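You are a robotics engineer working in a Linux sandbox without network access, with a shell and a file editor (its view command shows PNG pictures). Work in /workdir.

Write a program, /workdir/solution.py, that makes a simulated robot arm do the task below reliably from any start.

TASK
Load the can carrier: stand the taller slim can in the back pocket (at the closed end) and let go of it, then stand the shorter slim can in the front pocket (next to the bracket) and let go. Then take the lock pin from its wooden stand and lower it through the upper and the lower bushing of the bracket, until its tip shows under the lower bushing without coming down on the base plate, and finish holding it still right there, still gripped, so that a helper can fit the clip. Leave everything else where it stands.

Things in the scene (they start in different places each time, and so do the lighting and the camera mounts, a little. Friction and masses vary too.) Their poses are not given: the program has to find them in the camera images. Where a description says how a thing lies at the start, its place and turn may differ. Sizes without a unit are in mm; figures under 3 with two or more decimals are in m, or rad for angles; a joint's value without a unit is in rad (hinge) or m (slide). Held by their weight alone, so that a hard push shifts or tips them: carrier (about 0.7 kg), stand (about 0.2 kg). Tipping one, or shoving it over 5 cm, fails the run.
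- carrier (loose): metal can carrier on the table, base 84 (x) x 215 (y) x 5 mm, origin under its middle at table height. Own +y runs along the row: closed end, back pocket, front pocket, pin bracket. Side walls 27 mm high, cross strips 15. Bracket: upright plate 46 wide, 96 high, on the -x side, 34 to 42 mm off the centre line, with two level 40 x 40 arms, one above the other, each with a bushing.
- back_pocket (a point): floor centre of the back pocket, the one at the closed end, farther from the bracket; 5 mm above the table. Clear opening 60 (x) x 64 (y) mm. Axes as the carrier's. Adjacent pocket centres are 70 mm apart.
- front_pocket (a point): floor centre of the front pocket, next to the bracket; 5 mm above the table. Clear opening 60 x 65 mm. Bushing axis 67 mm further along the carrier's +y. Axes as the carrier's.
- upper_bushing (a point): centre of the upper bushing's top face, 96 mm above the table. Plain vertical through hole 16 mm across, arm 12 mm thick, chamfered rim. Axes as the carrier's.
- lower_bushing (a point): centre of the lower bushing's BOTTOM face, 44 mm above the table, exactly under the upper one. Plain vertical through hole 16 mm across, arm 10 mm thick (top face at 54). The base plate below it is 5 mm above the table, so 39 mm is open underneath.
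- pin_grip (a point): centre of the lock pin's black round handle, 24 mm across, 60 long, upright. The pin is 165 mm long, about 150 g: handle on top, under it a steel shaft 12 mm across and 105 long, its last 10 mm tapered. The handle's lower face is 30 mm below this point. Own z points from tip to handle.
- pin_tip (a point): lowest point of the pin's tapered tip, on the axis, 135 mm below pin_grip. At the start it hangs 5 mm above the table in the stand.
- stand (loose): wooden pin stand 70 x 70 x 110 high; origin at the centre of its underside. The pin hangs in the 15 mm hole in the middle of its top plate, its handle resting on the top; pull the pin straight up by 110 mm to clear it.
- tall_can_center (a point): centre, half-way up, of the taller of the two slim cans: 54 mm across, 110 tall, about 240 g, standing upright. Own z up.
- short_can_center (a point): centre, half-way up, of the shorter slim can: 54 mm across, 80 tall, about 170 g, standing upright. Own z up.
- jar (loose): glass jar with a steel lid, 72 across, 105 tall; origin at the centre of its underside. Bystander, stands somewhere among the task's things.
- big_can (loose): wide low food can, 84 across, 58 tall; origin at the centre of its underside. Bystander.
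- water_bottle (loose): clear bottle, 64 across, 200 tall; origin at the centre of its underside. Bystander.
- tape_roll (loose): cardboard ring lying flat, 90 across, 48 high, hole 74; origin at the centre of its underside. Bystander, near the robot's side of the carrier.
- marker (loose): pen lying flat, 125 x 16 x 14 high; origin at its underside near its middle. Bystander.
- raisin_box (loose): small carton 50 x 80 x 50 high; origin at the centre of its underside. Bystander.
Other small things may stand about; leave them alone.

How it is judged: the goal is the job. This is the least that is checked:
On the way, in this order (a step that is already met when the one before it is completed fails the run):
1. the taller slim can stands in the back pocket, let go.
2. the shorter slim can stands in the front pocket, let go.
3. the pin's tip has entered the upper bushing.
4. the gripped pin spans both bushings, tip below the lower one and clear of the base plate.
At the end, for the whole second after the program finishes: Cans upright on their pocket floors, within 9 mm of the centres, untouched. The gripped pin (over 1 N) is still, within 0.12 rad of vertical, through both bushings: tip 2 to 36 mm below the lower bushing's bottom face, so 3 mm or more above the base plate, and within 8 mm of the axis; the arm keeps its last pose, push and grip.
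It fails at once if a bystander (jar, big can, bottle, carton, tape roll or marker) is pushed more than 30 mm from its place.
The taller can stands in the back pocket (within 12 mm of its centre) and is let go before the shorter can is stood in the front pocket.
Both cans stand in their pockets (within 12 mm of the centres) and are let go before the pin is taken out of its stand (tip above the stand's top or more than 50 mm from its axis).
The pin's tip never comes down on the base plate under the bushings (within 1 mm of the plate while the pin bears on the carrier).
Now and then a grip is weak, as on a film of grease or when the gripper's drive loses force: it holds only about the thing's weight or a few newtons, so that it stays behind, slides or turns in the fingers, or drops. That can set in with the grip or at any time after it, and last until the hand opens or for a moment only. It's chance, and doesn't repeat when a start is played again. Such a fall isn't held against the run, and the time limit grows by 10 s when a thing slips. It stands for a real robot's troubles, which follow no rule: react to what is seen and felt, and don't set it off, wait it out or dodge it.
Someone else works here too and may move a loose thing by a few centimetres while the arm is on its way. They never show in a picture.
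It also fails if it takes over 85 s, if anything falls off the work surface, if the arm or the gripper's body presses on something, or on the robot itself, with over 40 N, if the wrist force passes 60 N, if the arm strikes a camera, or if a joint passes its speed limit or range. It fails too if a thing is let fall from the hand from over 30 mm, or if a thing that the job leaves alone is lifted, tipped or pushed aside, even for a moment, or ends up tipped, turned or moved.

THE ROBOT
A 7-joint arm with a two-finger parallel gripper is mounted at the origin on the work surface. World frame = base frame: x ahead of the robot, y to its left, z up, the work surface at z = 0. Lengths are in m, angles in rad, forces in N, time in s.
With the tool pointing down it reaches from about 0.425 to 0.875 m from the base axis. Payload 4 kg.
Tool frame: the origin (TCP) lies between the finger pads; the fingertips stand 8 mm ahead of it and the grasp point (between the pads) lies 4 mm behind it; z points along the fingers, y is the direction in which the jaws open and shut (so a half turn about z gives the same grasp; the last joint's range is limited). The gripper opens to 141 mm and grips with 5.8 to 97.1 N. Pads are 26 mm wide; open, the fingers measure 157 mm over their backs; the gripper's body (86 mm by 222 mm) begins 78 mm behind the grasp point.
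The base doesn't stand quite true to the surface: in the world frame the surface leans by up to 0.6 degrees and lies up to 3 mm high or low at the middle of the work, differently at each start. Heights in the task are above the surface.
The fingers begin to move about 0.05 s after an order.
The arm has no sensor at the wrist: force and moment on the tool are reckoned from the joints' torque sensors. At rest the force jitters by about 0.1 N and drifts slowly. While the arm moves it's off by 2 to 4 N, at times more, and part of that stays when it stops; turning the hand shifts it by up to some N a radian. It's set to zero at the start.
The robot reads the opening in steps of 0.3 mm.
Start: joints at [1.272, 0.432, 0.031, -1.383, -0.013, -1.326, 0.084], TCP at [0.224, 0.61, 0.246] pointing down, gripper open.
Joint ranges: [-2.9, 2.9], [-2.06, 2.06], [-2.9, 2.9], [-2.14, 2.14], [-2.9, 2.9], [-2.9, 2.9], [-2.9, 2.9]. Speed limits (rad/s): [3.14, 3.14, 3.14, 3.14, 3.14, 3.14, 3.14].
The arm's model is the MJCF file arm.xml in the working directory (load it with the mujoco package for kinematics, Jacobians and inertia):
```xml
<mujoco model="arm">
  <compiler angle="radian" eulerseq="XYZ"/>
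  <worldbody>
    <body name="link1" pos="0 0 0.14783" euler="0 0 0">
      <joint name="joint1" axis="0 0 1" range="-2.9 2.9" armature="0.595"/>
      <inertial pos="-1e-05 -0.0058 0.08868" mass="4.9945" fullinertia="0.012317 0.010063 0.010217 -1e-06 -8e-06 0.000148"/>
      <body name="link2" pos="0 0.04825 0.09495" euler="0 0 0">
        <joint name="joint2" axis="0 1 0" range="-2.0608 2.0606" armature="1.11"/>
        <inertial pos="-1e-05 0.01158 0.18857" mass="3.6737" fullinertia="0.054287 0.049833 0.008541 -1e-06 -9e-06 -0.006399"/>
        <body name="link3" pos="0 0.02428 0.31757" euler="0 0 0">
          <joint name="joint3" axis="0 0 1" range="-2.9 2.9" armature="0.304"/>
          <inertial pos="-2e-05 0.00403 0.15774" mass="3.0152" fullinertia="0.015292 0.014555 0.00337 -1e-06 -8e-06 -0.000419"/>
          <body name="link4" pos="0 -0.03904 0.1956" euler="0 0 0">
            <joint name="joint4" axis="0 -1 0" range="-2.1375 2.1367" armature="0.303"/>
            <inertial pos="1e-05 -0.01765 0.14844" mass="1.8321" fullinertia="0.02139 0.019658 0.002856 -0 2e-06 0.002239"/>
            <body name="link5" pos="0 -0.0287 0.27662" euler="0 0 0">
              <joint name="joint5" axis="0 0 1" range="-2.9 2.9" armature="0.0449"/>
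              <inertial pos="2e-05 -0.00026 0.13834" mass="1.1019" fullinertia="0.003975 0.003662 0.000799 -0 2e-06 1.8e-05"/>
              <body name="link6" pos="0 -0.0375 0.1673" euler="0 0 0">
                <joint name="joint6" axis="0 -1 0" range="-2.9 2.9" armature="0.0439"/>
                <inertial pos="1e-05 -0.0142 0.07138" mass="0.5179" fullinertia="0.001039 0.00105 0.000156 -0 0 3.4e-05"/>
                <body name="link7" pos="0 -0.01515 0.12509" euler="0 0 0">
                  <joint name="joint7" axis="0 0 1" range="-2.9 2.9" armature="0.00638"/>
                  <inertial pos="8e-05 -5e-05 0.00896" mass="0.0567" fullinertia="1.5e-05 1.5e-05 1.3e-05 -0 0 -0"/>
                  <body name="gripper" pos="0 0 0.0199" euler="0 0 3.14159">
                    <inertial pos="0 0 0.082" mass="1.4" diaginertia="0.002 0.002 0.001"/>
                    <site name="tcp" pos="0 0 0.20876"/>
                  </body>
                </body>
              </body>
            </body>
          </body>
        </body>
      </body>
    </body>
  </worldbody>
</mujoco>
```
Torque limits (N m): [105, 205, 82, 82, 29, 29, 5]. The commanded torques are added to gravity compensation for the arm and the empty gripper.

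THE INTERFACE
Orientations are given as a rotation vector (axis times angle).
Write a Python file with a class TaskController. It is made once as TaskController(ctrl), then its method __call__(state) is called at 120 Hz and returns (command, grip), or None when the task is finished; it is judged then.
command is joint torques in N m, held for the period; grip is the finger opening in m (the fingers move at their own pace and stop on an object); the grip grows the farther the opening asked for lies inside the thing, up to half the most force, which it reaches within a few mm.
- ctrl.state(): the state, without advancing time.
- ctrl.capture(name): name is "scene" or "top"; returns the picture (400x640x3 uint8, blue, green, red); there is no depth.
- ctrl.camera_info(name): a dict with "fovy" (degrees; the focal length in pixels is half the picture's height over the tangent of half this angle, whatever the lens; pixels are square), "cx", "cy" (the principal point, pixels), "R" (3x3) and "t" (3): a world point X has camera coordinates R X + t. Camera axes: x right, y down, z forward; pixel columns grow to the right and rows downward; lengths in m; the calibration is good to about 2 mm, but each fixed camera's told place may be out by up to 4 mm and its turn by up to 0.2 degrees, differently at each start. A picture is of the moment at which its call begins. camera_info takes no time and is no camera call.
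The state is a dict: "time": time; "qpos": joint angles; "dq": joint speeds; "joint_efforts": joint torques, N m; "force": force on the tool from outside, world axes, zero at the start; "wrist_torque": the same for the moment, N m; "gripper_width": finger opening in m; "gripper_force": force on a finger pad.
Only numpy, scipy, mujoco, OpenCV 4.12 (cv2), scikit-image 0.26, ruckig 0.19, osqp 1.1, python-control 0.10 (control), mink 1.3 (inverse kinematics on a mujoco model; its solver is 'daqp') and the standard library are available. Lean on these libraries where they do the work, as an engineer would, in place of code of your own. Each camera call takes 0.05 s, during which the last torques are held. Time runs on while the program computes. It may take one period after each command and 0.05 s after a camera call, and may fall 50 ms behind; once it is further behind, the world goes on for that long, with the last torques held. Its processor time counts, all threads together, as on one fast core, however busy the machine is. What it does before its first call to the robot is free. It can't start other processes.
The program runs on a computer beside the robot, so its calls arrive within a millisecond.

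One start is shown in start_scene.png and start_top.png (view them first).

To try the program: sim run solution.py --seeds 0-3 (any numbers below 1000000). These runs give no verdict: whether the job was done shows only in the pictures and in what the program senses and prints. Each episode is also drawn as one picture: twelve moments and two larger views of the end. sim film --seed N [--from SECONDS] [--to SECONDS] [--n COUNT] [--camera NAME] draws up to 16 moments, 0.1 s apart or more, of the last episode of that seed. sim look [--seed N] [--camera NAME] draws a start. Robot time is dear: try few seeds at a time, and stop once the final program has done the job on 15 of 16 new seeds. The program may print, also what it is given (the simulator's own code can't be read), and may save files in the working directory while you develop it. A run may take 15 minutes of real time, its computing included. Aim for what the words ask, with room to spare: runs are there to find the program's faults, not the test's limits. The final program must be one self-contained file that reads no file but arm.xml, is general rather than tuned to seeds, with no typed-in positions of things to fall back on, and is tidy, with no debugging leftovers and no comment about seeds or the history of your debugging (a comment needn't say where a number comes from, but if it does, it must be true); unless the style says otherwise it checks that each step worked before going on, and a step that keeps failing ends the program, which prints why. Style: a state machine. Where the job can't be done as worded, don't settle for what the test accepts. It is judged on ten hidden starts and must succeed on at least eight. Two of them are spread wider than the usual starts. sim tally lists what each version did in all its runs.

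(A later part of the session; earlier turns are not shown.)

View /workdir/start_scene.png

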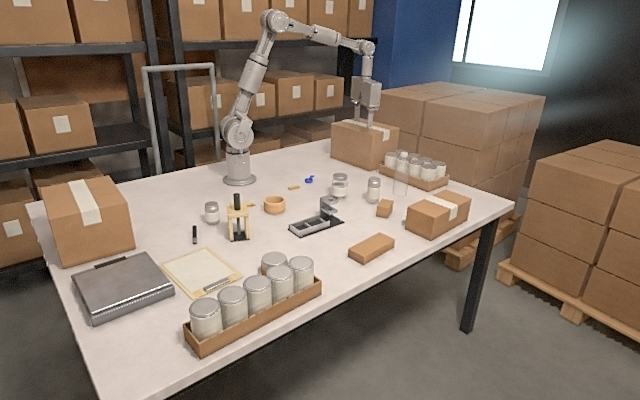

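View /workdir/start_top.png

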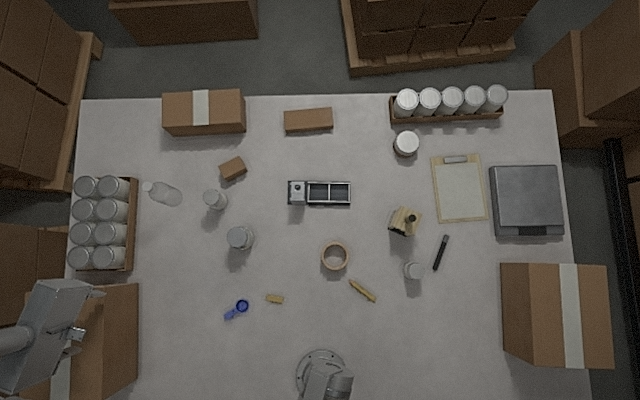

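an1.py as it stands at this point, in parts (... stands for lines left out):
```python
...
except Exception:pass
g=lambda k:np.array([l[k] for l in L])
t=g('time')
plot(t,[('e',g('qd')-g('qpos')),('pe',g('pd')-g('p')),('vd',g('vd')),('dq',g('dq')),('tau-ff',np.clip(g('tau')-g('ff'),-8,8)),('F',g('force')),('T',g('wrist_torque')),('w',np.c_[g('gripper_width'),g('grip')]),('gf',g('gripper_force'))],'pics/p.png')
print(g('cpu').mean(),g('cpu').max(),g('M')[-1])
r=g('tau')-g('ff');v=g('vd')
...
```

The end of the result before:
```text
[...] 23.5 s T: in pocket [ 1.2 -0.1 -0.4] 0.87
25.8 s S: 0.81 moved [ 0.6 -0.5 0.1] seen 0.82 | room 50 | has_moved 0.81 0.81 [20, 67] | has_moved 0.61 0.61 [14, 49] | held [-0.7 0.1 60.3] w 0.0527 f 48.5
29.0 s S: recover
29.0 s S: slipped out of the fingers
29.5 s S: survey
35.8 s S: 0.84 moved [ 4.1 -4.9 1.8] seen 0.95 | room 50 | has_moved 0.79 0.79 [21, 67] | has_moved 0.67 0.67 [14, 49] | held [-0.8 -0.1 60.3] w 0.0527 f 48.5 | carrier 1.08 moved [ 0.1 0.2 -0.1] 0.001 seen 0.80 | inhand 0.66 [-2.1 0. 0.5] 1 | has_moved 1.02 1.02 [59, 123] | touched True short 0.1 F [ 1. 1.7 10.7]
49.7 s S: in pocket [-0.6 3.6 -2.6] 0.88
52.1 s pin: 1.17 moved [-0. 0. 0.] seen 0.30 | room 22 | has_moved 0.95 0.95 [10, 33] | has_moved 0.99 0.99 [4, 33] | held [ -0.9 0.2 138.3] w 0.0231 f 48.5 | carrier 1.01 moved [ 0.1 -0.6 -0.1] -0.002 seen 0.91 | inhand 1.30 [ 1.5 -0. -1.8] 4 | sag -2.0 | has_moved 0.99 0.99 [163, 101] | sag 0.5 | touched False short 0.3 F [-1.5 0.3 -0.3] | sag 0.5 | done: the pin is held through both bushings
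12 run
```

```bash
cd /workdir; sim tally | tail -3; cat > tr.py <<'E'
import pickle,numpy as np,sys,matplotlib; matplotlib.use('Agg'); import matplotlib.pyplot as P
A=[a.split(':') for a in sys.argv[1:]];f,ax=P.subplots(4,len(A),figsize=(20,10),squeeze=False)
for c,(s,a,b) in enumerate(A):
    L=np.array(pickle.load(open(f'data/r{int(s):02d}.pkl','rb'))['log']);L=L[(L[:,0]>float(a))&(L[:,0]<float(b))]
    for r,k in enumerate([[3],[7,8,9],[10],[11]]):ax[r,c].plot(L[:,0],L[:,k]);ax[r,c].grid()
    ax[0,c].set_title(s)
P.tight_layout();P.savefig('pics/p.png',dpi=90)
E
python tr.py 17:26.5:28.6 20:12:14 24:13:15.2 26:27.5:29.5 16:43:48 24:41:51; sim film --seed 18 --from 12 --to 19 --n 6
```

View /workdir/pics/p.png

```text
version 9, dev.py: 13 runs, on seeds 3-15; peak wrist force 19 N, highest fall 0 mm, largest shift of a thing to be left alone 2 mm
version 10, dev.py: 12 runs, on seeds 12,16-26; peak wrist force 13 N, highest fall 17 mm, largest shift of a thing to be left alone 1 mm
The program as it stands hasn't run.
picture: /workdir/pics/part_0_18.png
```

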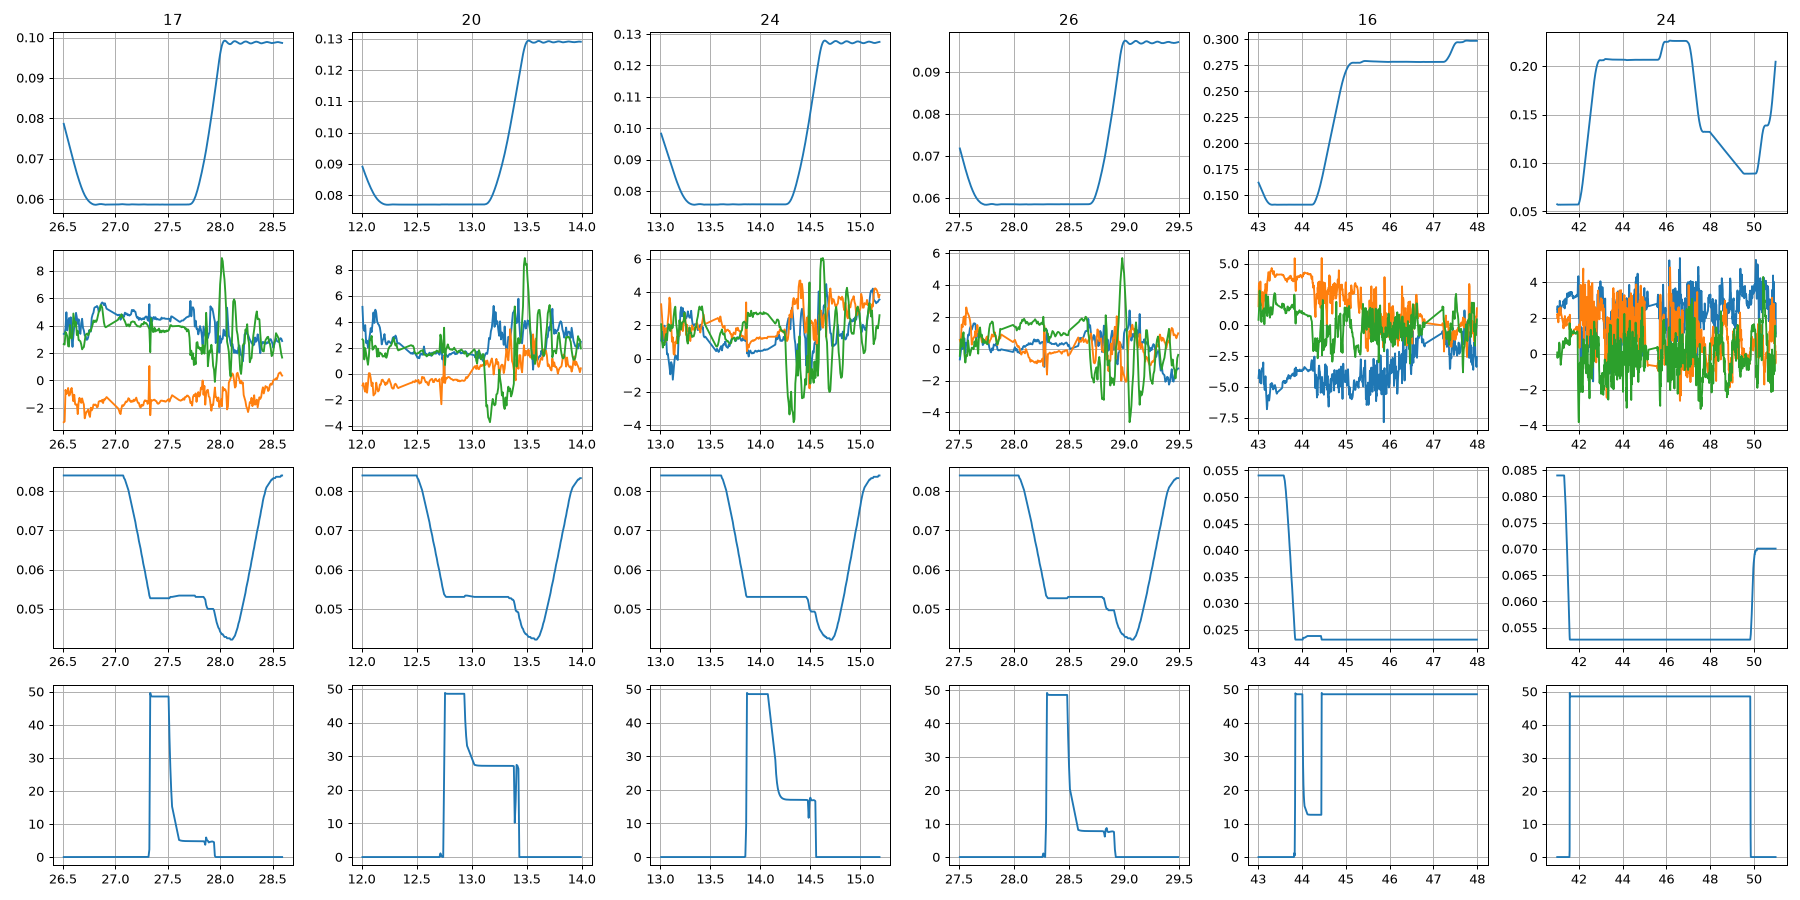

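```bash
cd /workdir; python - <<'E'
from sv import *
d=pickle.load(open('data/r18.pkl','rb'));C={c:Camera(d['info'][c]) for c in('top','scene')}
for c in C:C[c].correct(d['err'][c])
out=[]
for t0 in(12.0,14.0):
    L=[next(l for l in d['looks'] if l[0]==c and l[1]>t0) for c in C];W=World();E=Eyes(C,W)
    L2=next(l for l in d['looks'] if l[1]>13.2)
    for k,v in L2[5].items():W.put(k,Pose(*v))
    W.put_robot(L[0][2],L[0][3]);E.pictures=[Picture(C[c],[l[4]]) for c,l in zip(C,L)];out.append(draw(E,3))
print({k:v.p for k,v in W.poses.items()})
cv2.imwrite('pics/z.png',np.vstack(out))
E
```

View /workdir/pics/z.png

```text
{'hand': array([0.55188254, 0.40754205, 0.13896585]), 'left_finger': array([0.5768827 , 0.37380555, 0.13896917]), 'right_finger': array([0.52688237, 0.44127856, 0.13896254]), 'carrier': array([0.59867064, 0.01314392, 0.00348128]), 'pin': array([0.59663074, 0.28233194, 0.00356961]), 'stand': array([0.5960885 , 0.28255324, 0.00132156]), 'big_can': array([ 0.67107368, -0.29790867,  0.0041389 ]), 'tape_roll': array([0.3570557 , 0.01324529, 0.00445708]), 'tall_can': array([0.55149189, 0.40716565, 0.00323197]), 'short_can': array([ 0.44446227, -0.22399361,  0.00070632]), 'jar': array([ 0.52922071, -0.30551597,  0.0014045 ]), 'bottle': array([0.60130152, 0.435659  , 0.00248925])}
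```

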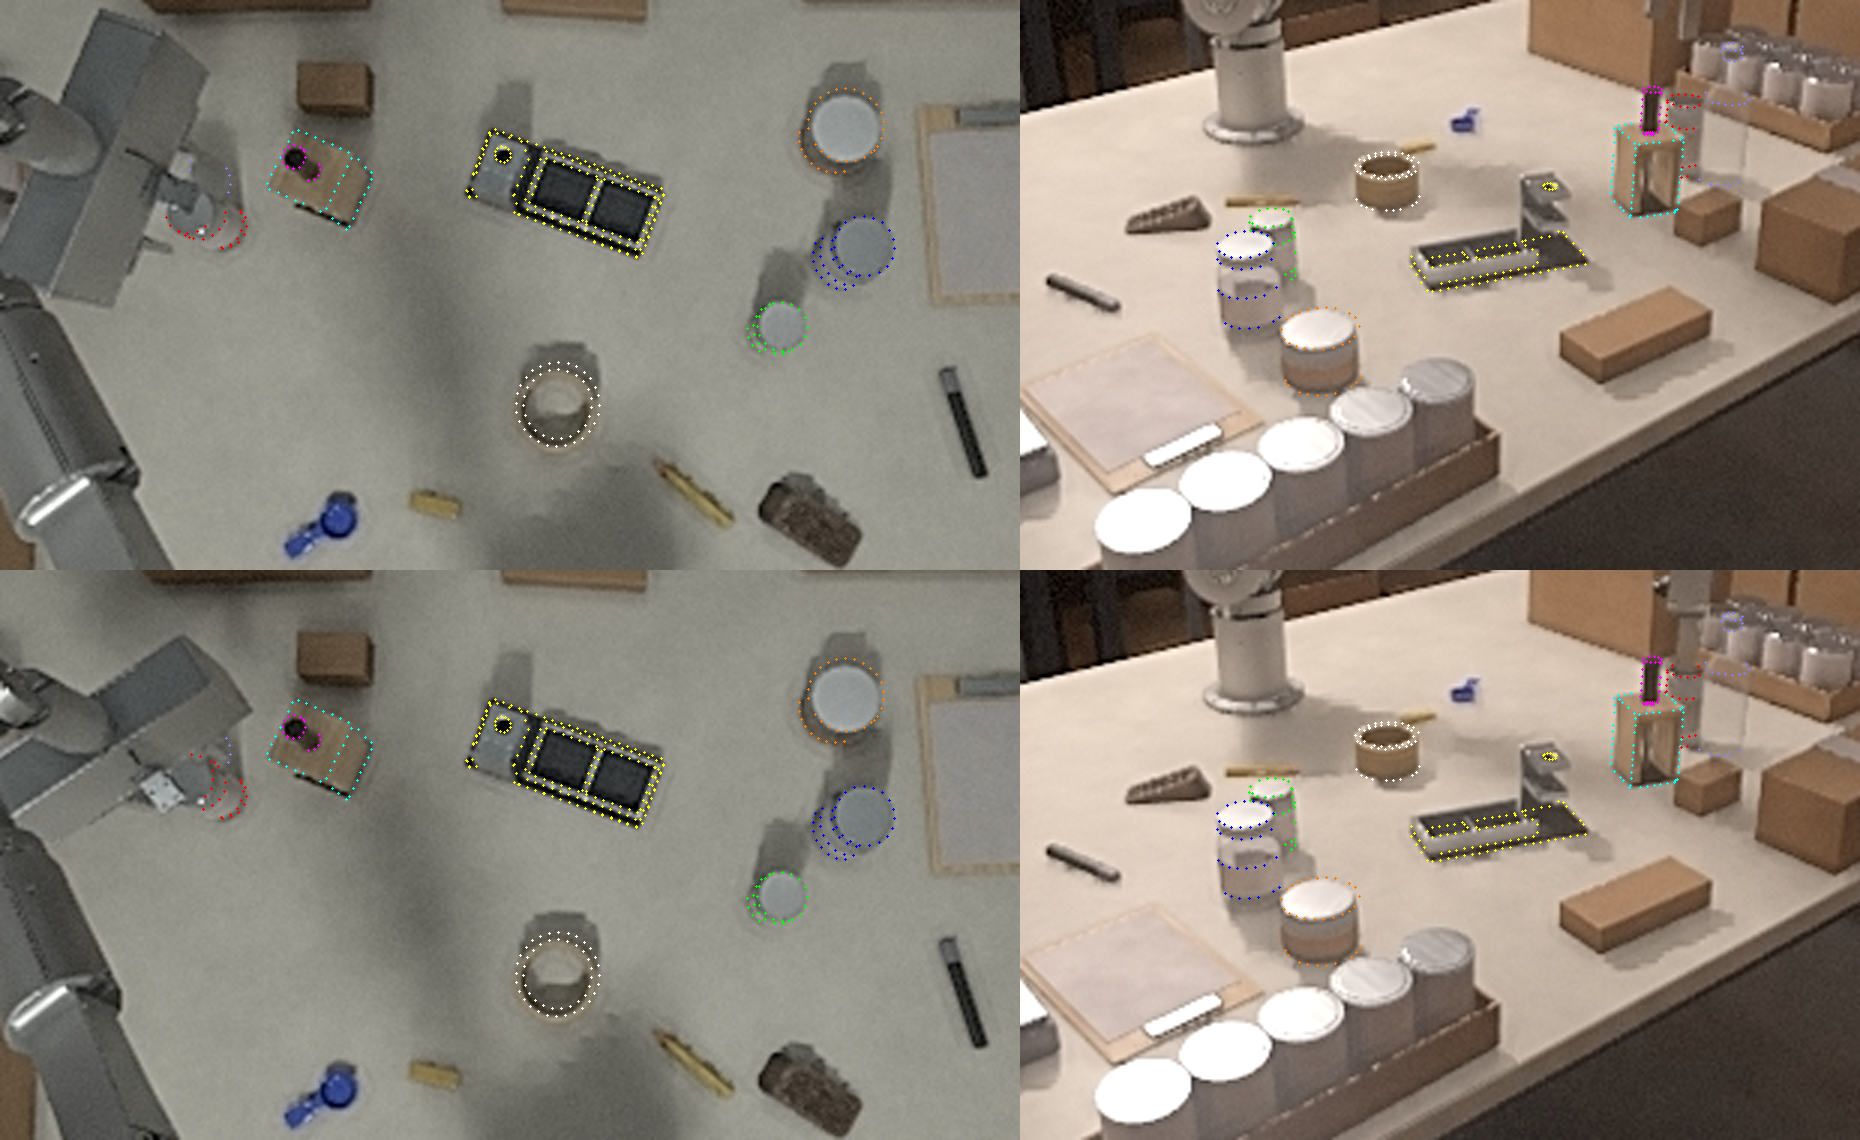

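```bash
cd /workdir; python - <<'E'
t=open('p0_head.py').read()
t=t.replace('''    @property
    def yaw(self):''','''    def turned(self, angle):
        """Turned about the vertical through its own origin."""
        return Pose(self.p, turn(UP * angle) @ self.R)

    def at_height(self, height):
        return self.shifted(UP * (height - self.p[2]))

    @property
    def standing(self):
        return self.R[2, 2] > 0.9

    @property
    def yaw(self):''')
t=t.replace('''@dataclass(frozen=True)
class Pose''','''def bearing(point):
    return np.arctan2(point[1], point[0])


def level_distance(a, b):
    return np.linalg.norm((a - b)[:2])


@dataclass(frozen=True)
class Pose''').replace("np.arctan2(self.R[1, 0], self.R[0, 0])","bearing(self.R[:, 0])")
open('p0_head.py','w').write(t)

t=open('p1_world.py').read()
t=t.replace('''box((-75, -26), (-18, 18), (-115, -76))],''','''box((-75, -26), (-18, 18), (-115, -76)),
                      cylinder(170, -400, -300)],''')
t=t.replace('''    def hand_clearance(self, tcp, width, target):
''','''    def hand_clearance(self, tcp, width, target):
        """The room around the hand at a pose, apart from the thing it is after."""
''')
open('p1_world.py','w').write(t)

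t=open('p2_vision.py').read()
t=t.replace('''        def residuals(scaled):
            miss = misses(scaled * spread)
            return np.r_[weight * miss / (1 + (miss / 0.5) ** 2) ** 0.25, scaled]

        x = least_squares(residuals, x / spread, method="lm", ftol=1e-3).x * spread
''','''        def residuals(step):
            miss = misses(x + step * spread)
            return np.r_[weight * miss / (1 + (miss / 0.5) ** 2) ** 0.25, x / spread + step]

        x = x + spread * least_squares(residuals, np.zeros(len(x)), method="lm", ftol=1e-3).x
''')
open('p2_vision.py','w').write(t)

t=open('p3_eyes.py').read()
t=t.replace('''        spread = np.array([0.01, 0.01, 0.004 if both else 0.001, 0.05 if name in ("carrier", "stand") else 1e-6])''','''        round_thing = start.standing and name not in ("carrier", "stand")
        spread = np.array([0.01, 0.01, 0.004 if both else 0.001, 1e-6 if round_thing else 0.05])''')
t=t.replace("lambda x: Pose(start.p + x[:3], turn(UP * x[3]) @ start.R)","lambda x: start.shifted(x[:3]).turned(x[3])")
t=t.replace('''ticks(0.3 if name == "carrier" else 0, 0.05):
            scores = self.scores(views, Pose.upright(old.p, old.yaw + angle), offsets) - doubt
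            found.append((scores.max(), Pose.upright(old.p + offsets[scores.argmax()], old.yaw + angle)))
        riders = {"pin": ["stand"], "carrier": [can for can in CANS if can in self.world.poses
                                                and self.on_carrier(self.world.poses[can].p)]}.get(name, [])
''','''ticks(0.3 if name == "carrier" or not old.standing else 0, 0.05):
            scores = self.scores(views, old.turned(angle), offsets) - doubt
            found.append((scores.max(), old.turned(angle).shifted(offsets[scores.argmax()])))
        riders = self.riders(name)
''').replace("Find a standing thing again","Find a thing again")
t=t.replace('''    def share_seen''','''    def riders(self, name):
        """What goes along when a thing is pushed."""
        poses = self.world.poses
        if name == "carrier":
            return [can for can in CANS if can in poses and poses[can].p[2] < 0.02 and self.on_carrier(poses[can].p)]
        return ["stand"] if name == "pin" and level_distance(poses["pin"].p, poses["stand"].p) < 0.01 else []

    def share_seen''')
t=t.replace("def find_in_hand(self, name, expected):","def find_in_hand(self, name, expected, most_slide):")
t=t.replace('''        def place(x):
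            return tcp @ Pose(x[:3] * [1, 0, 1], turn([0, x[3], 0])) @ expected
''','''        across = np.cross([0, 1, 0], expected.R[:, 2])

        def place(x):
            return tcp @ Pose(x[0] * across - x[2] * expected.R[:, 2], turn([0, x[3], 0])) @ expected
''').replace("np.arange(-0.02, 0.045, 0.002)","np.arange(-0.02, most_slide, 0.002)")
t=t.replace('''        tcp = self.world.poses["hand"]

        across''','''        tcp = self.world.poses["hand"]
        across''')
t=t.replace("np.linalg.norm((pose.p - point)[:2])","level_distance(pose.p, point)")
t=t.replace("        self.T = self.table\n","").replace("        self.table = names, sites, table\n","")
t=t.replace("Pose.upright(pose.p, pose.yaw + d)","pose.turned(d)")
t=t.rstrip()+'''

    # ---- search for a dropped thing

    def changed_places(self, earlier, count=8):
        """Where on the table the top picture differs most from an earlier one."""
        top = self.pictures[0]
        places, inside = self.table_grid("dropped", 0.004)
        pixels = top.camera.project(places + 0.03 * UP)
        ratio = cv2.log(top.colour + 25) - cv2.log(earlier.colour + 25)
        change = abs(top.sample(ratio - cv2.GaussianBlur(ratio, (0, 0), 5), pixels)).mean(2)
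        return self.peaks(cv2.GaussianBlur(np.minimum(change, 0.15), (0, 0), 5), places, inside, count, 15)

    def find_dropped(self, name, earlier):
        """Find a thing standing or lying where the table has changed; returns the score."""
        radius, slope = (0.012, -0.06) if name == "pin" else (0.027, 0.0)
        middle = length_of(name) / 2 * UP
        lying = turn([0, np.pi / 2 + slope, 0])
        lying = Pose((radius + slope * 0.025) * UP - lying @ middle, lying)
        offsets, found = grid(0.045, 0.004), []
        self.world.remove(name)
        for point in self.changed_places(earlier):
            point = point + UP * 0.005 * self.on_carrier(point)
            poses = [Pose.upright(point, yaw) @ lying for yaw in np.arange(-np.pi, np.pi, np.pi / 16)]
            for pose in [Pose.upright(point), *poses]:
                self.world.put(name, pose)
                scores = self.scores(self.views(name, 0.012), pose, offsets)
                found.append((scores.max(), pose.shifted(offsets[scores.argmax()])))
        matches = []
        for _, pose in sorted(found, key=lambda match: -match[0])[:12]:
            about_middle = Pose.upright(pose(middle))
            self.snap(name, [about_middle.turned(angle) @ about_middle.inverse() @ pose
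                             for angle in ticks(0 if pose.standing else 0.1, 0.05)], 0.006, 0.002)
            score = self.refine(name)
            if self.world.clearance([name], ignore=["carrier", "stand"]) > -0.008:
                matches.append((score, self.world.poses[name]))
        print("DBG dropped", [(round(s,2), p.p.round(3), p.R[:,2].round(2)) for s,p in sorted(matches,key=lambda m:-m[0])[:4]])
        score, pose = max(matches, key=lambda match: match[0], default=(0.0, NOWHERE))
        self.world.put(name, pose)
        return score


'''
t=t.replace('''near, far = self.BYSTANDER_REACH if name in ("big_can", "bottle", "tape_roll") else self.REACH''','''near, far = self.REACH if name in ("carrier", "pin", "jar", *CANS) else self.WIDE_REACH''').replace("BYSTANDER_REACH = (0.25, 0.99)","WIDE_REACH = (0.25, 0.99)       # and the rest")
open('p3_eyes.py','w').write(t)
t=open('p1_world.py').read()
t=t.replace("def edge_samples",'''def length_of(name):
    return max(part.centre[2] + part.size[-1] for part in SHAPES[name])


def edge_samples''')
open('p1_world.py','w').write(t)

t=open('p4_arm.py').read()
a=t.index("def bearing");b=t.index("class Arm")
t=t[:a]+'''def hand_pose(position, yaw, lean=0.0):
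    """The hand pointing down, then leant about the jaws' axis, which stays level."""
    return Pose(np.array(position, float), turn(UP * yaw) @ np.diag([1.0, -1.0, -1.0]) @ turn([0, lean, 0]))


def hand_angles(pose):
    """A hand pose's yaw, counted on from the bearing as the last joint does, and its lean."""
    spin = bearing(pose.R[:, 1]) + np.pi / 2 - bearing(pose.p)
    return np.array([bearing(pose.p) + (spin + np.pi) % (2 * np.pi) - np.pi, np.arctan2(pose.R[2, 0], -pose.R[2, 2])])


def between(start, end, share):
    return hand_pose(start.p + share * (end.p - start.p), *((1 - share) * hand_angles(start) + share * hand_angles(end)))


'''+t[b:]
a=t.index("    def joints_for");b=t.index("    def torque")
t=t[:a]+'''    def joints_for(self, *route):
        """The joint angles at the end of a route from the present goal, or None if it leaves the arm's
        reach or comes near a straight wrist or elbow."""
        configuration = mink.Configuration(self.model, self.reference.q)
        for start, end in zip((self.goal, *route), route):
            for share in (0.25, 0.5, 0.75, 1.0):
                for _ in range(5):
                    self.step_towards(configuration, between(start, end, share), 0.2)
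                q = configuration.q
                if (np.linalg.norm(self.reach.compute_error(configuration)) > 0.002
                        or q[5] > -0.45 or q[3] > -0.25 or abs(q[6]) > 2.7):
                    return None
        return configuration.q

'''+t[b:]
a=t.index("        rotvec = Rot");b=t.index("        generator, plan")
t=t[:a]+'''        swing = bearing(target.p) - bearing(start.p)
        (yaw, lean), (new_yaw, new_lean) = hand_angles(start), hand_angles(target)
        wrist = abs(new_yaw - yaw - swing) * (1 + max(abs(lean), abs(new_lean))) + 1.5 * abs(new_lean - lean)
        length = max(np.linalg.norm(target.p - start.p), 0.33 * wrist, 0.38 * abs(swing), 1e-6)
'''+t[b:]
t=t.replace('''            share = step.new_position[0] / length
            self.goal = Pose(start.p + share * (target.p - start.p), turn(share * rotvec) @ start.R)
''','''            self.goal = between(start, target, step.new_position[0] / length)
''')
t=t.replace("        self.goal = self.tcp\n","        self.goal = hand_pose(self.tcp.p, *hand_angles(self.tcp))\n")
t=t.replace("        self.resting = True\n        self.sense(state)","        self.resting = True\n        self.sense(state)")
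open('p4_arm.py','w').write(t)
E
cat > p5_task.py <<'E'
# ------------------------------------------------------------------ the job

@dataclass(frozen=True)
class Item:
    name: str
    width: float            # where it is gripped
    grip_height: float      # of the TCP above the thing's origin
    mass: float
    seat: tuple             # where its origin belongs, in the carrier's frame
    rim: float              # how far above that it lands if it misses the opening


ITEMS = [Item("tall_can", 0.054, 0.078, 0.24, (0, -0.0685, 0.005), 0.022),
         Item("short_can", 0.054, 0.060, 0.17, (0, 0.0015, 0.005), 0.022),
         Item("pin", 0.024, 0.138, 0.15, (0, 0.0685, 0.021), 0.070)]    # tip 18 mm below the lower bushing
HOVER = 0.235           # TCP height at which the empty hand clears everything
CARRY = 0.130           # least height of a carried thing's origin
APPROACH_GAP = 0.030    # added to a thing's width to take it
RELEASE_GAP = 0.016     # and to let go of it
FIRM = 38.0             # pad force of a sound grip
CONTACT = 5.5           # change of force that counts as a touch
MOST_TRIES = 4
# Sideways corrections (carrier frame) tried in turn when a thing lands on the rim of its seat.
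NUDGES = np.array([(0, 0), (0, 0), (3, 0), (-3, 0), (0, 4), (0, -4)]) / 1000


class GiveUp(Exception):
    pass


class TaskController:
    """Each state is a generator that yields once per control period and returns the next state.

    calibrate, then for each item: approach > grasp > carry > aim > lower > release > check_can
    (for the pin: lower > hold).  survey, set_down, let_go and search deal with what goes wrong."""

    def __init__(self, ctrl):
        self.world = World()
        self.ctrl = ctrl
        self.eyes = Eyes({name: Camera(ctrl.camera_info(name)) for name in ("top", "scene")}, self.world)
        self.arm = Arm(ctrl.state())
        self.parking = self.arm.goal.shifted(0.02 * UP)
        self.reference_picture = None   # from above, before anything was touched
        self.grip = 0.09
        self.todo = list(ITEMS)
        self.held = None                # the gripped thing's pose in the tool frame
        self.taken_from = None          # its pose when it was gripped
        self.misses = 0                 # landings on the rim of the current seat
        self.looked_twice = False
        self.failures = {}
        self.machine = self.run()

    def __call__(self, state):
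        self.arm.sense(state)
        resting = self.arm.resting
        try:
            next(self.machine)
        except StopIteration:
            return None
        if resting:     # time has passed over pictures and plans
            self.arm.sense(self.ctrl.state())
        return self.arm.torque(), self.grip

    def run(self):
        state = self.calibrate
        try:
            while state:
                self.say(state.__name__)
                state = yield from state()
            self.say("done, held through both bushings")
        except GiveUp as reason:
            self.say(f"giving up: {reason}")

    # ---- bookkeeping and sensing

    @property
    def item(self):
        return self.todo[0]

    @property
    def is_pin(self):
        return self.item.name == "pin"

    def say(self, text):
        print(f"{self.arm.state['time']:5.1f} s  {self.item.name}: {text}")

    def failed(self, reason, limit=MOST_TRIES):
        """Count a failed check; the same one failing too often ends the program."""
        key = self.item.name, reason
        self.failures[key] = self.failures.get(key, 0) + 1
        if self.failures[key] >= limit:
            raise GiveUp(f"{reason} ({limit} times)")
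        self.say(reason)

    def look(self, frames=2):
        yield from self.arm.rest()
        self.eyes.pictures = [Picture(camera, [self.ctrl.capture(name) for _ in range(frames)])
                              for name, camera in self.eyes.cameras.items()]
        self.arm.sense(self.ctrl.state())
        self.show_robot()

    def show_robot(self, qpos=None):
        self.world.put_robot(self.arm.state["qpos"] if qpos is None else qpos, self.arm.state["gripper_width"])
        if self.held:
            self.world.put(self.item.name, self.world.poses["hand"] @ self.held)

    def lost_grip(self):
        return self.held is not None and self.arm.state["gripper_width"] < self.item.width - 0.006

    def weak_grip(self):
        return self.arm.state["gripper_force"] < FIRM

    def touch_guard(self, threshold=CONTACT):
        """A test for a push from below or from the side, compared with now."""
        before = self.arm.force.copy()

        def touched():
            change = self.arm.force - before
            return change[2] > threshold or np.linalg.norm(change) > 2.5 * threshold or self.lost_grip()
        return touched

    def follow_others(self, point, radius):
        """Keep up with the things near point, which someone may have moved."""
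        for name in ("carrier", "pin", "jar", "bottle", "big_can", *CANS):
            pose = self.world.poses.get(name)
            if (pose and name != self.item.name and level_distance(pose.p, point) < radius
                    and self.eyes.share_seen(name) > 0.6):
                self.eyes.follow(name, 0.045)

    def grip_point(self):
        """How far up the held thing the TCP is."""
        return self.held.inverse().p[2]

    def measure_hold(self):
        """Update how the thing sits in the hand, if the pictures show it well enough."""
        most_slide = length_of(self.item.name) - self.grip_point() + 0.002
        score, held = self.eyes.find_in_hand(self.item.name, self.held, most_slide)
        d = held @ self.held.inverse()
        self.say(f"DBG inhand {score:.2f} {d.p*1e3} {Rotation.from_matrix(d.R).as_rotvec()[1]*1e3:.0f}")
        if score > Eyes.FOUND:
            self.held = held
        self.show_robot()
        if self.is_pin:
            self.measure_sag()

    def measure_sag(self):
        sag = self.eyes.pin_sag()
        self.say(f"DBG sag {sag*1e3:.1f}")
        self.held = self.held @ Pose.upright(-sag * UP)
        self.show_robot()
        return sag

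    # ---- planning

    def choose(self, options, width, travel_height):
        """From (cost, pose) options, the reachable hand pose with the most room for its cost."""
        now = hand_angles(self.arm.goal)[0]
        rated = []
        for cost, pose in options:
            wrist = pose([0, 0, -0.35])
            if wrist[2] > 0.33 or wrist[0] < 0.9 and abs(wrist[1]) < 0.52:      # leaning only over the work area
                room = self.world.hand_clearance(pose, width, self.item.name)
                rated.append((min(room, 0.02) - cost - 0.0005 * abs(hand_angles(pose)[0] - now), room, pose))
        self.show_robot()
        for _, room, pose in sorted(rated, key=lambda option: -option[0]):
            if room > -0.005 and self.arm.joints_for(pose.at_height(travel_height), pose) is not None:
                self.say(f"DBG room {room*1e3:.0f} lean {hand_angles(pose)[1]:.2f}")
                return pose
        raise GiveUp("the hand can't get there without touching something")

    @staticmethod
    def yaws(preferred, count=36):
        """All turns of the hand, each with a small cost for jaws that don't lie as preferred."""
        return [(0.005 * abs(np.sin(angle)), preferred + angle) for angle in np.arange(count) * 2 * np.pi / count]

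    def grasp_pose(self):
        thing = self.world.poses[self.item.name]
        point = thing(UP * self.item.grip_height)
        if thing.standing:
            options = [(cost + 0.025 * abs(lean), hand_pose(point, yaw, lean))
                       for cost, yaw in self.yaws(bearing(point)) for lean in (0, -0.35, 0.35)]
        else:   # leaning towards its upper end leaves less of a lean when it is stood up
            along, floor = bearing(thing.R[:, 2]), point[2] - self.item.width / 2
            options = []
            for lean, (yaw, sign) in itertools.product((0.8, 0.6, 0.4, 0.2, 0.0), ((along, -1), (along + np.pi, 1))):
                fingertips = 0.008 * np.cos(lean) + 0.013 * np.sin(lean)
                position = [*point[:2], max(point[2] - 0.002, floor + fingertips + 0.002)]
                options.append((0.01 * (0.8 - lean), hand_pose(position, yaw, sign * lean)))
        return self.choose(options, self.item.width + APPROACH_GAP, HOVER)

    def standing_pose(self, spot, preferred_yaw):
        """The TCP pose that stands the held thing upright at spot."""
        axis = self.held.R[:, 2]
        options = []
        for cost, yaw in self.yaws(preferred_yaw):
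            pose = hand_pose(spot, yaw, np.arctan2(axis[0], -axis[2]))
            options.append((cost, pose.shifted(-pose.R @ self.held.p)))
        return self.choose(options, self.item.width + RELEASE_GAP, CARRY + self.grip_point())

    def seat(self):
        return self.world.poses["carrier"](np.add(self.item.seat, [*NUDGES[self.misses], 0]))

    def seated_pose(self):
        if self.is_pin:     # jaws towards the scene camera, which then sees any swivel
            jaws = bearing(self.eyes.cameras["scene"].eye - self.seat())
        else:               # jaws across the row
            jaws = self.world.poses["carrier"].yaw
        return self.standing_pose(self.seat(), jaws + np.pi / 2)

    def vantage(self, pose, name):
        """A pose near the given one from which the robot doesn't hide a thing from the top camera."""
        outward = unit(pose.p * [1, 1, 0])
        left, options = np.cross(UP, outward), []
        for aside, out in [(0, 0), (0.04, 0), (0.04, 0.04), (0.08, 0), (0.08, 0.04), (-0.08, 0.04), (0.12, 0),
                           (-0.12, 0), (0.16, 0), (-0.16, 0), (0.2, 0), (-0.2, 0)]:
            option = pose.shifted(aside * left + out * outward)
            if aside and (np.hypot(*option.p[:2]) > 0.82 or abs(option.p[1]) > 0.52):
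                continue
            qpos = self.arm.joints_for(option)
            if qpos is not None:
                self.show_robot(qpos)
                options.append((min(self.eyes.share_seen(name), 0.85) - np.hypot(aside, out), option))
        self.show_robot()
        return max(options, key=lambda option: option[0], default=(0, pose))[1]

    def room_at(self, spot):
        """The room that the held thing would have, standing at spot."""
        self.world.put(self.item.name, Pose.upright(spot))
        room = self.world.clearance([self.item.name])
        self.show_robot()
        return room

    def carry_height(self, *route):
        """The lowest TCP height at which the held thing passes well clear of everything along a route."""
        height = CARRY + self.world.poses["carrier"].p[2]
        for start, end in zip((self.arm.goal, *route), route):
            for point in np.linspace(start.p, end.p, 16):
                while self.room_at([*point[:2], height]) < 0.018:
                    height += 0.01
        return height + self.grip_point()

    def resting_place(self):
        """The nearest place to stand the held thing so as to grip it anew."""
        if self.is_pin:
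            return self.world.poses["stand"].p
        origin = self.taken_from(UP * self.item.grip_height)
        origin[2] = self.taken_from.p[2] - (0 if self.taken_from.standing else self.item.width / 2)
        here = np.r_[self.arm.goal.p[:2], origin[2]]
        around = [here + offset for offset in sorted(grid(0.12, 0.03), key=np.linalg.norm)]
        near = [spot for spot in around if level_distance(spot, origin) > 0.01 and np.hypot(*spot[:2]) > 0.45]
        if self.taken_from.standing and level_distance(here, origin) < 0.04:
            return origin
        return next((spot for spot in (here, *near) if self.room_at(spot) > 0.025), origin)

    # ---- motions

    def rise(self, height, **limits):
        """Go straight up, if below height; returns whether the move was stopped."""
        if self.arm.goal.p[2] < height - 0.001:
            return (yield from self.arm.move(self.arm.goal.at_height(height), **limits))
        return False

    def open_to(self, gap):
        self.held, self.arm.payload = None, 0.0
        self.grip = self.item.width + gap
        for _ in range(round(1.2 / DT)):
            if self.arm.state["gripper_width"] > self.grip - 0.002:
                return
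            yield from self.arm.wait(DT)

    def park(self):
        """Get out of the cameras' way and look."""
        yield from self.rise(HOVER)
        yield from self.arm.move(hand_pose(self.arm.goal.p, hand_angles(self.arm.goal)[0]))
        yield from self.arm.move(self.parking, 0.6, 1.6)
        yield from self.look(frames=3)

    # ---- states of the job

    def calibrate(self):
        """Photograph the table while the arm is out of the way, then show the hand to both cameras."""
        yield from self.look(frames=3)
        first_pictures, first_qpos = self.eyes.pictures, self.arm.state["qpos"]
        yield from self.arm.move(self.parking)
        for angle, radius in ((0.48, 0.54), (0.0, 0.68), (-0.48, 0.54)):
            position = radius * np.cos(angle), radius * np.sin(angle), HOVER
            yield from self.arm.move(hand_pose(position, angle), 0.6, 1.6)
            yield from self.look(frames=1)
            self.eyes.note_hand()
        if self.eyes.calibrate() < Eyes.FOUND:
            raise GiveUp("the cameras don't show the hand where the joints put it")
        self.eyes.pictures = first_pictures
        self.show_robot(first_qpos)
        return self.take_stock()

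    def take_stock(self):
        self.reference_picture = self.eyes.pictures[0]
        scores = self.eyes.survey()
        missing = [name for name in ("carrier", "pin", *CANS) if scores[name] < Eyes.FOUND]
        if missing:
            self.failed(f"can't find {', '.join(missing)}", limit=3)
            return self.survey
        return self.approach

    def approach(self):
        """Go near the thing and see where it is now."""
        name = self.item.name
        self.grip = self.item.width + APPROACH_GAP
        yield from self.rise(HOVER)
        yield from self.arm.rest()
        yield from self.arm.move(self.vantage(self.grasp_pose().at_height(HOVER), name), 0.6, 1.6)
        yield from self.look()
        before = self.world.poses[name].p
        if not self.eyes.follow(name):
            self.failed("not seen where it was")
            return self.search
        self.say(f"DBG {self.eyes.score:.2f} moved {(self.world.poses[name].p-before)*1e3} seen {self.eyes.share_seen(name):.2f}")
        if self.eyes.share_seen(name) < 0.5 and level_distance(self.world.poses[name].p, before) > 0.008:
            self.failed("moved out of the top camera's sight")
            return self.approach
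        self.follow_others(self.world.poses[name].p, 0.2)
        return self.grasp

    def grasp(self):
        """Come down, make sure that the thing is still there, and close the fingers on it."""
        name = self.item.name
        grasp, thing = self.grasp_pose(), self.world.poses[name]
        top = thing.p[2] + (length_of(name) if thing.standing else self.item.width)
        yield from self.arm.move(grasp.at_height(HOVER))
        touched = yield from self.arm.move(grasp.at_height(top + 0.025), 0.3, stop=self.touch_guard(12))
        if not touched:
            yield from self.look(frames=1)
            if self.eyes.has_moved(name):
                self.failed("moved while the hand came down")
                return self.approach
            if not self.eyes.in_sight(name) and not self.looked_twice:
                self.looked_twice = True
                self.say("hidden from both cameras here, stepping back for another look")
                return self.approach
            touched = yield from self.arm.move(grasp, 0.08, 0.6, stop=self.touch_guard(7))
        if touched and self.arm.tcp.p[2] > grasp.p[2] + 0.006:
            self.failed("the hand touched something on the way down")
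            return self.approach
        if touched:
            yield from self.arm.move(self.arm.goal.at_height(self.arm.tcp.p[2] + 0.0015))
        return self.close

    def close(self):
        thing = self.world.poses[self.item.name]
        yield from self.arm.settle()
        self.grip = self.item.width - 0.012
        for _ in range(round(0.8 / DT)):
            yield from self.arm.wait(DT)
            if not self.weak_grip():
                break
        yield from self.arm.wait(0.1)
        if abs(self.arm.state["gripper_width"] - self.item.width) > 0.004:
            self.failed("the fingers didn't close on it")
            yield from self.open_to(APPROACH_GAP)
            return self.approach
        # The jaws centre the thing and bring its axis into their middle plane.
        held = self.arm.tcp.inverse() @ thing
        R = turn([0, np.arctan2(held.R[0, 2], held.R[2, 2]), 0])
        middle = held(UP * self.item.grip_height) * [1, 0, 1]
        self.held = Pose(middle - self.item.grip_height * R[:, 2], R)
        self.taken_from, self.arm.payload, self.looked_twice = thing, self.item.mass, False
        return self.carry if thing.standing or self.is_pin else self.stand_up

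    def carry(self):
        """Lift the thing and take it to where both it and the carrier can be seen."""
        yield from self.arm.rest()
        seated = self.seated_pose()
        vantage = self.vantage(seated.at_height(self.carry_height(seated)), "carrier")
        height = self.carry_height(vantage, seated)
        stopped = yield from self.rise(height, speed=0.2, acceleration=0.7, stop=self.weak_grip)
        if not stopped:
            stopped = yield from self.arm.move(vantage.at_height(self.arm.goal.p[2]), 0.33, 0.9, stop=self.weak_grip)
        if stopped:
            self.failed("the grip is weak")
            return self.set_down
        return self.aim

    def aim(self):
        """See where the carrier is now and how the thing sits in the hand."""
        yield from self.look()
        if self.lost_grip():
            return self.let_go
        before = self.world.poses["carrier"]
        if not self.eyes.follow("carrier") and self.eyes.find_carrier() < Eyes.FOUND:
            self.world.put("carrier", before)
            self.failed("the carrier isn't seen")
            return self.carry
        c = self.world.poses["carrier"]
        self.say(f"DBG carrier {self.eyes.score:.2f} moved {(c.p-before.p)*1e3} {c.yaw-before.yaw:.3f} seen {self.eyes.share_seen('carrier'):.2f}")
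        self.measure_hold()
        return self.lower

    def lower(self):
        """Bring the thing over its seat and let it down until it is home or touches."""
        seated = self.seated_pose()
        yield from self.rise(self.carry_height(seated))
        yield from self.arm.move(seated.at_height(self.arm.goal.p[2]), 0.3, 0.8, stop=self.lost_grip)
        if not (yield from self.arm.move(seated.shifted(UP * (self.item.rim + 0.014)), 0.2, 0.8,
                                         stop=self.touch_guard(8))):
            yield from self.look(frames=1)
            if self.eyes.has_moved("carrier"):
                self.failed("the carrier moved while the hand came down")
                return self.carry
            if self.is_pin and self.weak_grip():
                self.failed("the grip is weak")
                return self.set_down
            if self.is_pin:
                seated = end = seated.shifted(UP * self.measure_sag())
            else:       # until the floor is felt, however the can sits in the hand
                end = seated.at_height(min(seated.p[2], self.seat()[2] + self.item.grip_height) - 0.008)
            yield from self.arm.move(end, 0.04 if self.is_pin else 0.028, 0.3, stop=self.touch_guard())
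        if self.lost_grip():
            return self.let_go
        self.say(f"DBG touched short {(self.arm.tcp.p[2] - seated.p[2])*1e3:.1f} F {self.arm.force}")
        if self.arm.tcp.p[2] < seated.p[2] + 0.007:
            return self.hold if self.is_pin else self.release
        self.failed("stopped above its seat", limit=len(NUDGES))
        self.misses += 1
        return self.carry

    def release(self):
        yield from self.arm.move(self.arm.goal.shifted(UP * 0.0007), 0.02)
        yield from self.open_to(RELEASE_GAP)
        self.world.put(self.item.name, Pose.upright(self.seat()))
        yield from self.rise(HOVER, speed=0.35)
        return self.check_can

    def check_can(self):
        """See that the can stands on its pocket's floor."""
        name = self.item.name
        yield from self.arm.rest()
        yield from self.arm.move(self.vantage(self.arm.goal, name), 0.6, 1.6)
        yield from self.look()
        if self.eyes.share_seen("carrier") > 0.4:
            self.eyes.follow("carrier", 0.02)
        if not self.eyes.follow(name, 0.02):
            self.failed("not seen in its pocket")
            return self.search
        self.say(f"DBG in pocket {(self.world.poses['carrier'].inverse()(self.world.poses[name].p) - self.item.seat)*1e3} {self.eyes.score:.2f}")
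        if self.in_pocket():
            self.todo.pop(0)
            self.misses = 0
        else:
            self.failed("not standing on its pocket's floor")
        return self.approach

    def in_pocket(self):
        can = self.world.poses[self.item.name]
        miss = self.world.poses["carrier"].inverse()(can.p) - self.item.seat
        return can.standing and np.hypot(*miss[:2]) < 0.009 and miss[2] < 0.007

    def hold(self):
        """Finish once the pin is seen to hang still at its height, in a sound grip."""
        yield from self.arm.wait(0.2)
        yield from self.look()
        if self.lost_grip():
            return self.let_go
        sag = self.measure_sag()
        error = self.seat()[2] - self.world.poses["pin"].p[2]
        if abs(error) < 0.006 and not self.weak_grip():
            yield from self.arm.wait(0.2)
            return None
        self.failed("the pin isn't held firmly at its height")
        if self.weak_grip() and error < 0.006 and self.failures.get(("pin", "the grip is weak"), 0) < 2:
            self.failed("the grip is weak")
            return self.set_down
        if error > 0.016 and (self.weak_grip() or sag < 0.003):
            self.say("the pin has slid down onto the base plate")
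            return self.regrip_on_plate
        yield from self.arm.move(self.arm.goal.shifted(UP * error), 0.03, 0.3, stop=self.touch_guard())
        return self.hold

    # ---- states that deal with trouble

    def survey(self):
        """Look for everything once more."""
        yield from self.park()
        return self.take_stock()

    def regrip_on_plate(self):
        """Grip the pin anew where it stands in the bushings, and draw it up to its height."""
        base = self.world.poses["carrier"]([*self.item.seat[:2], 0])
        grasp = self.arm.goal.at_height(base[2] + self.item.grip_height)
        yield from self.open_to(RELEASE_GAP)
        self.world.put("pin", Pose.upright(base))
        yield from self.arm.move(grasp, 0.08, 0.6, stop=self.touch_guard(7))
        if (yield from self.close()) != self.carry:
            return self.approach
        yield from self.rise(self.arm.goal.p[2] + self.item.seat[2], speed=0.04)
        return self.hold

    def stand_up(self):
        """Lift a can that was lying, so as to stand it on the table."""
        if (yield from self.rise(HOVER - 0.03, speed=0.2, acceleration=0.7, stop=self.lost_grip)):
            return self.let_go
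        return self.set_down

    def set_down(self):
        """Stand the held thing on the table, or the pin in its stand, and open the hand."""
        if self.lost_grip():
            return self.let_go
        spot, goal = self.resting_place(), self.arm.goal
        hanging = goal @ self.held
        if not hanging.standing and goal.p[2] < 0.08:       # it has hardly left the table
            yield from self.arm.move(goal.at_height(self.taken_from.p[2] + 0.012), 0.1, stop=self.touch_guard())
            return self.let_go
        if hanging.standing and (not self.is_pin or level_distance(hanging.p, spot) < 0.006):
            end = goal.shifted(spot - hanging.p)
        else:
            yield from self.arm.rest()
            end = self.standing_pose(spot, hand_angles(goal)[0] if hanging.standing else bearing(spot))
        if level_distance(hanging.p, spot) > 0.006 or not hanging.standing:
            yield from self.rise(self.carry_height(end), speed=0.15, acceleration=0.4, stop=self.lost_grip)
            yield from self.arm.move(end.at_height(self.arm.goal.p[2]), 0.4, 0.9, stop=self.lost_grip)
        else:
            end = goal.at_height(end.p[2])
        clear = end.shifted(UP * 0.02)
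        if not (self.arm.goal.p[2] > clear.p[2] and (yield from self.arm.move(
                clear, 0.1 if self.is_pin else 0.25, 1.0, stop=self.touch_guard(7)))):
            yield from self.arm.move(end.shifted(-0.006 * UP), 0.035, 0.4, stop=self.touch_guard())
        if self.lost_grip():
            return self.let_go
        if self.arm.tcp.p[2] > end.p[2] + 0.04:
            self.failed("it can't be set down here")
            return self.carry
        yield from self.arm.move(self.arm.goal.shifted(UP * 0.0007), 0.02)
        yield from self.open_to(RELEASE_GAP)
        self.world.put(self.item.name, Pose.upright(spot))
        return self.approach

    def let_go(self):
        """Open the hand after the thing has slipped from it."""
        self.failed("slipped out of the fingers")
        fell_back = (level_distance(self.arm.tcp.p, self.taken_from(UP * self.item.grip_height)) < 0.01
                     and self.arm.tcp.p[2] < self.taken_from.p[2] + self.item.grip_height + 0.08)
        yield from self.open_to(RELEASE_GAP)
        self.world.put(self.item.name, self.taken_from)
        return self.approach if fell_back else self.search

    def search(self):
        """Look all over the table for a thing that was dropped or lost from sight."""
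        name = self.item.name
        last_seen = self.world.poses[name]
        self.world.remove(name)
        yield from self.park()
        self.follow_others(last_seen.p, np.inf)
        score = self.eyes.find_dropped(name, self.reference_picture)
        found = self.world.poses[name]
        self.world.put(name, last_seen)
        if not self.eyes.follow(name, 0.01) or self.eyes.refine(name) < score:
            self.world.put(name, found if score >= Eyes.FOUND else last_seen)
            if score < Eyes.FOUND:
                self.failed("can't be found", limit=3)
                return self.search
        if not self.is_pin and self.in_pocket():
            self.todo.pop(0)
            self.misses = 0
        return self.approach
E
cat >> dbg_tail.py <<'E'
    def torque_hook(s): pass
E
cat > fault_tail.py <<'E'

_Dev = TaskController
class TaskController(_Dev):
    """dev only: imitate a drop or a weak pad reading part-way through a carry"""
    def __call__(s, st):
        if not hasattr(s,'t0'): s.t0=None; s.done=False; s.weak=False
        if s.weak and s.held is None: s.weak=False
        if s.weak: st=dict(st,gripper_force=min(st['gripper_force'],15.))
        if not hasattr(s,'patched'):
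            s.patched=True; o=s.arm.sense
            s.arm.sense=lambda x:o(dict(x,gripper_force=min(x['gripper_force'],15.)) if s.weak else x)
        r=super().__call__(st)
        if not s.done and s.held is not None and s.item.name==F_ITEM and level_distance(s.arm.tcp.p,s.taken_from.p)>F_DIST:
            s.done=True; print('FAULT',F_KIND,st['time'],s.arm.tcp.p*1e3)
            if F_KIND=='drop': s.t0=st['time']
            else: s.weak=True
        if r and s.t0 and st['time']<s.t0+.3: r=(r[0],s.item.width+.004)
        return r
E
cat > gof.sh <<'E'
sh mk.sh; (cat solution.py dbg_tail.py; echo "F_ITEM,F_KIND,F_DIST='$2','$3',$4"; cat fault_tail.py) > fault.py; sim run fault.py --seeds $1 > o.log; python ren.py o.log r; cat o.log >> all.log
E
sed -i 's/|insert|descend/|close/; s/has_moved|inhand/has_moved|inhand/' sm.sh
sh go.sh 18,27,33; sh sm.sh
```

```text


seed 18: ran (59.11 s, 3.2 s of it while the program computed)
peaks (: {'wrist_N': 9.09, 'joint_speed': 0.63}; upsets: ['T was moved 35 mm at 10.8 s'] | room 10 lean 0.00
10.3 s T: 0.90 moved [0.4 1.7 1. ] seen 0.92 | room 8 lean 0.00 | has_moved 0.09 0.85 [42, 19]
11.6 s T: moved while the hand came down | room 8 lean 0.00
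13.1 s T: 0.73 moved [11.9 32.8 0.7] seen 0.72 | room 9 lean 0.35 | has_moved 0.71 0.71 [22, 38] | room 44 lean 0.35 | carrier 0.95 moved [ 0.1 0.1 -0.1] 0.000 seen 1.00 | inhand 0.92 [-1.3 -0. 2. ] 10 | room 47 lean 0.34 | has_moved 0.97 0.97 [233, 154] | touched short -2.9 F [-1.2 -0.4 7.7]
29.9 s T: in pocket [ 0.8 -0.3 -2.6] 0.81 | room 50 lean 0.00
32.7 s S: 0.95 moved [ 0.5 -0. -0.3] seen 0.83 | room 50 lean 0.00 | has_moved 1.04 1.04 [46] | room 30 lean 0.00 | carrier 0.97 moved [-0.1 -0.1 0. ] 0.001 seen 0.91 | inhand 0.88 [ 0.1 0. -2.3] 2 | room 24 lean -0.00 | has_moved 0.9 0.9 [153, 132] | touched short 1.3 F [ 5.2 -4.6 10.3]
45.6 s S: in pocket [-0.9 0.7 -3.2] 0.92 | room 22 lean 0.00
47.7 s pin: 1.14 moved [0.1 0. 0.4] seen 0.70 | room 22 lean 0.00 | has_moved 1.1 1.1 [12, 33] | room 50 lean 0.00 | carrier 0.95 moved [-0. 0.4 -0.1] 0.003 seen 0.82 | inhand 1.06 [ 0.2 0. -0.5] -1 | sag -0.5 | room 50 lean 0.00 | has_moved 0.94 0.94 [257, 115] | sag -1.5 | touched short 0.4 F [ 1.1 -2.2 0.2] | sag 1.0 | done, held through both bushings

seed 27: ran (53.1 s, 3.08 s of it while the program computed)
peaks (: {'wrist_N': 13.07, 'joint_speed': 0.65}; upsets: ['T was moved 32 mm at 2.2 s'] | room 44 lean 0.00
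9.8 s T: 0.86 moved [-27.4 18.8 0.2] seen 0.80 | room 50 lean 0.00 | has_moved 0.63 0.72 [38, 42] | room 48 lean 0.00 | carrier 1.01 moved [ 0.1 -0.1 0.2] 0.004 seen 0.87 | inhand 1.34 [ 0.4 -0. -2.3] 2 | room 46 lean -0.00 | has_moved 1.05 1.05 [149, 149] | touched short -1.5 F [-0.7 3.6 12. ]
23.1 s T: in pocket [ 0.9 -1. -2.1] 0.86 | room 26 lean 0.00
25.1 s S: 1.05 moved [ 2. -0.1 0.6] seen 0.90 | room 27 lean 0.00 | has_moved 1.02 1.02 [66] | room 30 lean 0.00 | carrier 0.97 moved [-0.6 -0.1 -0.4] -0.014 seen 0.90 | inhand 0.82 [-1.5 -0. -0.3] -2 | room 30 lean 0.00 | has_moved 0.82 0.82 [82, 135] | touched short -0.2 F [-4.8 4.3 12.3]
38.7 s S: in pocket [ 2.2 0.6 -2.1] 0.85 | room 17 lean 0.00
40.5 s pin: 1.06 moved [-1.8 -0.9 0.3] seen 0.70 | room 17 lean 0.00 | has_moved 1.06 1.06 [4, 32] | room 50 lean 0.00 | carrier 0.98 moved [-0. 0.2 -0. ] 0.000 seen 0.84 | inhand 1.27 [ 1.2 0. -3.8] 5 | sag -1.5 | room 50 lean -0.00 | has_moved 0.97 0.97 [230, 114] | sag 0.5 | touched short 0.4 F [-0.9 0.8 -0.5] | sag -0.5 | done, held through both bushings

seed 33: ran (54.25 s, 2.91 s of it while the program computed)
peaks (: {'wrist_N': 11.12, 'joint_speed': 0.6}; upsets: ['T was moved 18 mm at 10.2 s'] | room 22 lean 0.00
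9.8 s T: 1.07 moved [1. 0.2 0.7] seen 0.77 | room 21 lean 0.00 | has_moved 0.19 0.96 [27, 67]
11.2 s T: moved while the hand came down | room 21 lean 0.00
12.4 s T: 1.21 moved [17.3 2.8 -0.7] seen 0.42
12.4 s T: moved out of the top camera's sight | room 21 lean 0.00
14.2 s T: 1.13 moved [-0.3 -0.3 -0.3] seen 1.00 | room 21 lean 0.00 | has_moved 0.95 0.95 [8, 68] | room 48 lean 0.00 | carrier 0.70 moved [ 0.1 0.2 -0.8] -0.002 seen 0.84 | inhand 1.02 [-0.1 0. -1.7] -1 | room 47 lean 0.00 | has_moved 0.63 0.63 [107, 147] | touched short -0.8 F [-1.9 0.4 7.1]
26.9 s T: in pocket [ 1.9 0.1 -2.9] 1.10 | room 20 lean 0.00
28.8 s S: 0.68 moved [ 2.7 0.6 -0. ] seen 0.95 | room 20 lean 0.00 | has_moved 0.71 0.71 [31, 9] | room 29 lean -0.00 | carrier 0.64 moved [ 0.2 -0.1 -1. ] 0.001 seen 0.92 | inhand 1.17 [-2.8 0. -0.9] -1 | room 27 lean 0.00 | has_moved 0.72 0.72 [132, 128] | touched short -1.7 F [-2.1 0.7 11.5]
41.4 s S: in pocket [ 0.8 1.6 -1.5] 0.95 | room 22 lean 0.00
43.5 s pin: 1.10 moved [ 1.2 -0.2 -0. ] seen 0.67 | room 22 lean 0.00 | has_moved 0.99 0.99 [7, 34] | room 50 lean 0.00 | carrier 0.61 moved [-0. 0.4 -0.1] 0.002 seen 0.81 | inhand 1.04 [-1.2 0. -1.2] -6 | sag 0.0 | room 50 lean 0.01 | has_moved 0.63 0.63 [256, 110] | sag 1.0 | touched short 0.5 F [-1.7 -0.1 1.6] | sag -2.5 | done, held through both bushings
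3 run
```

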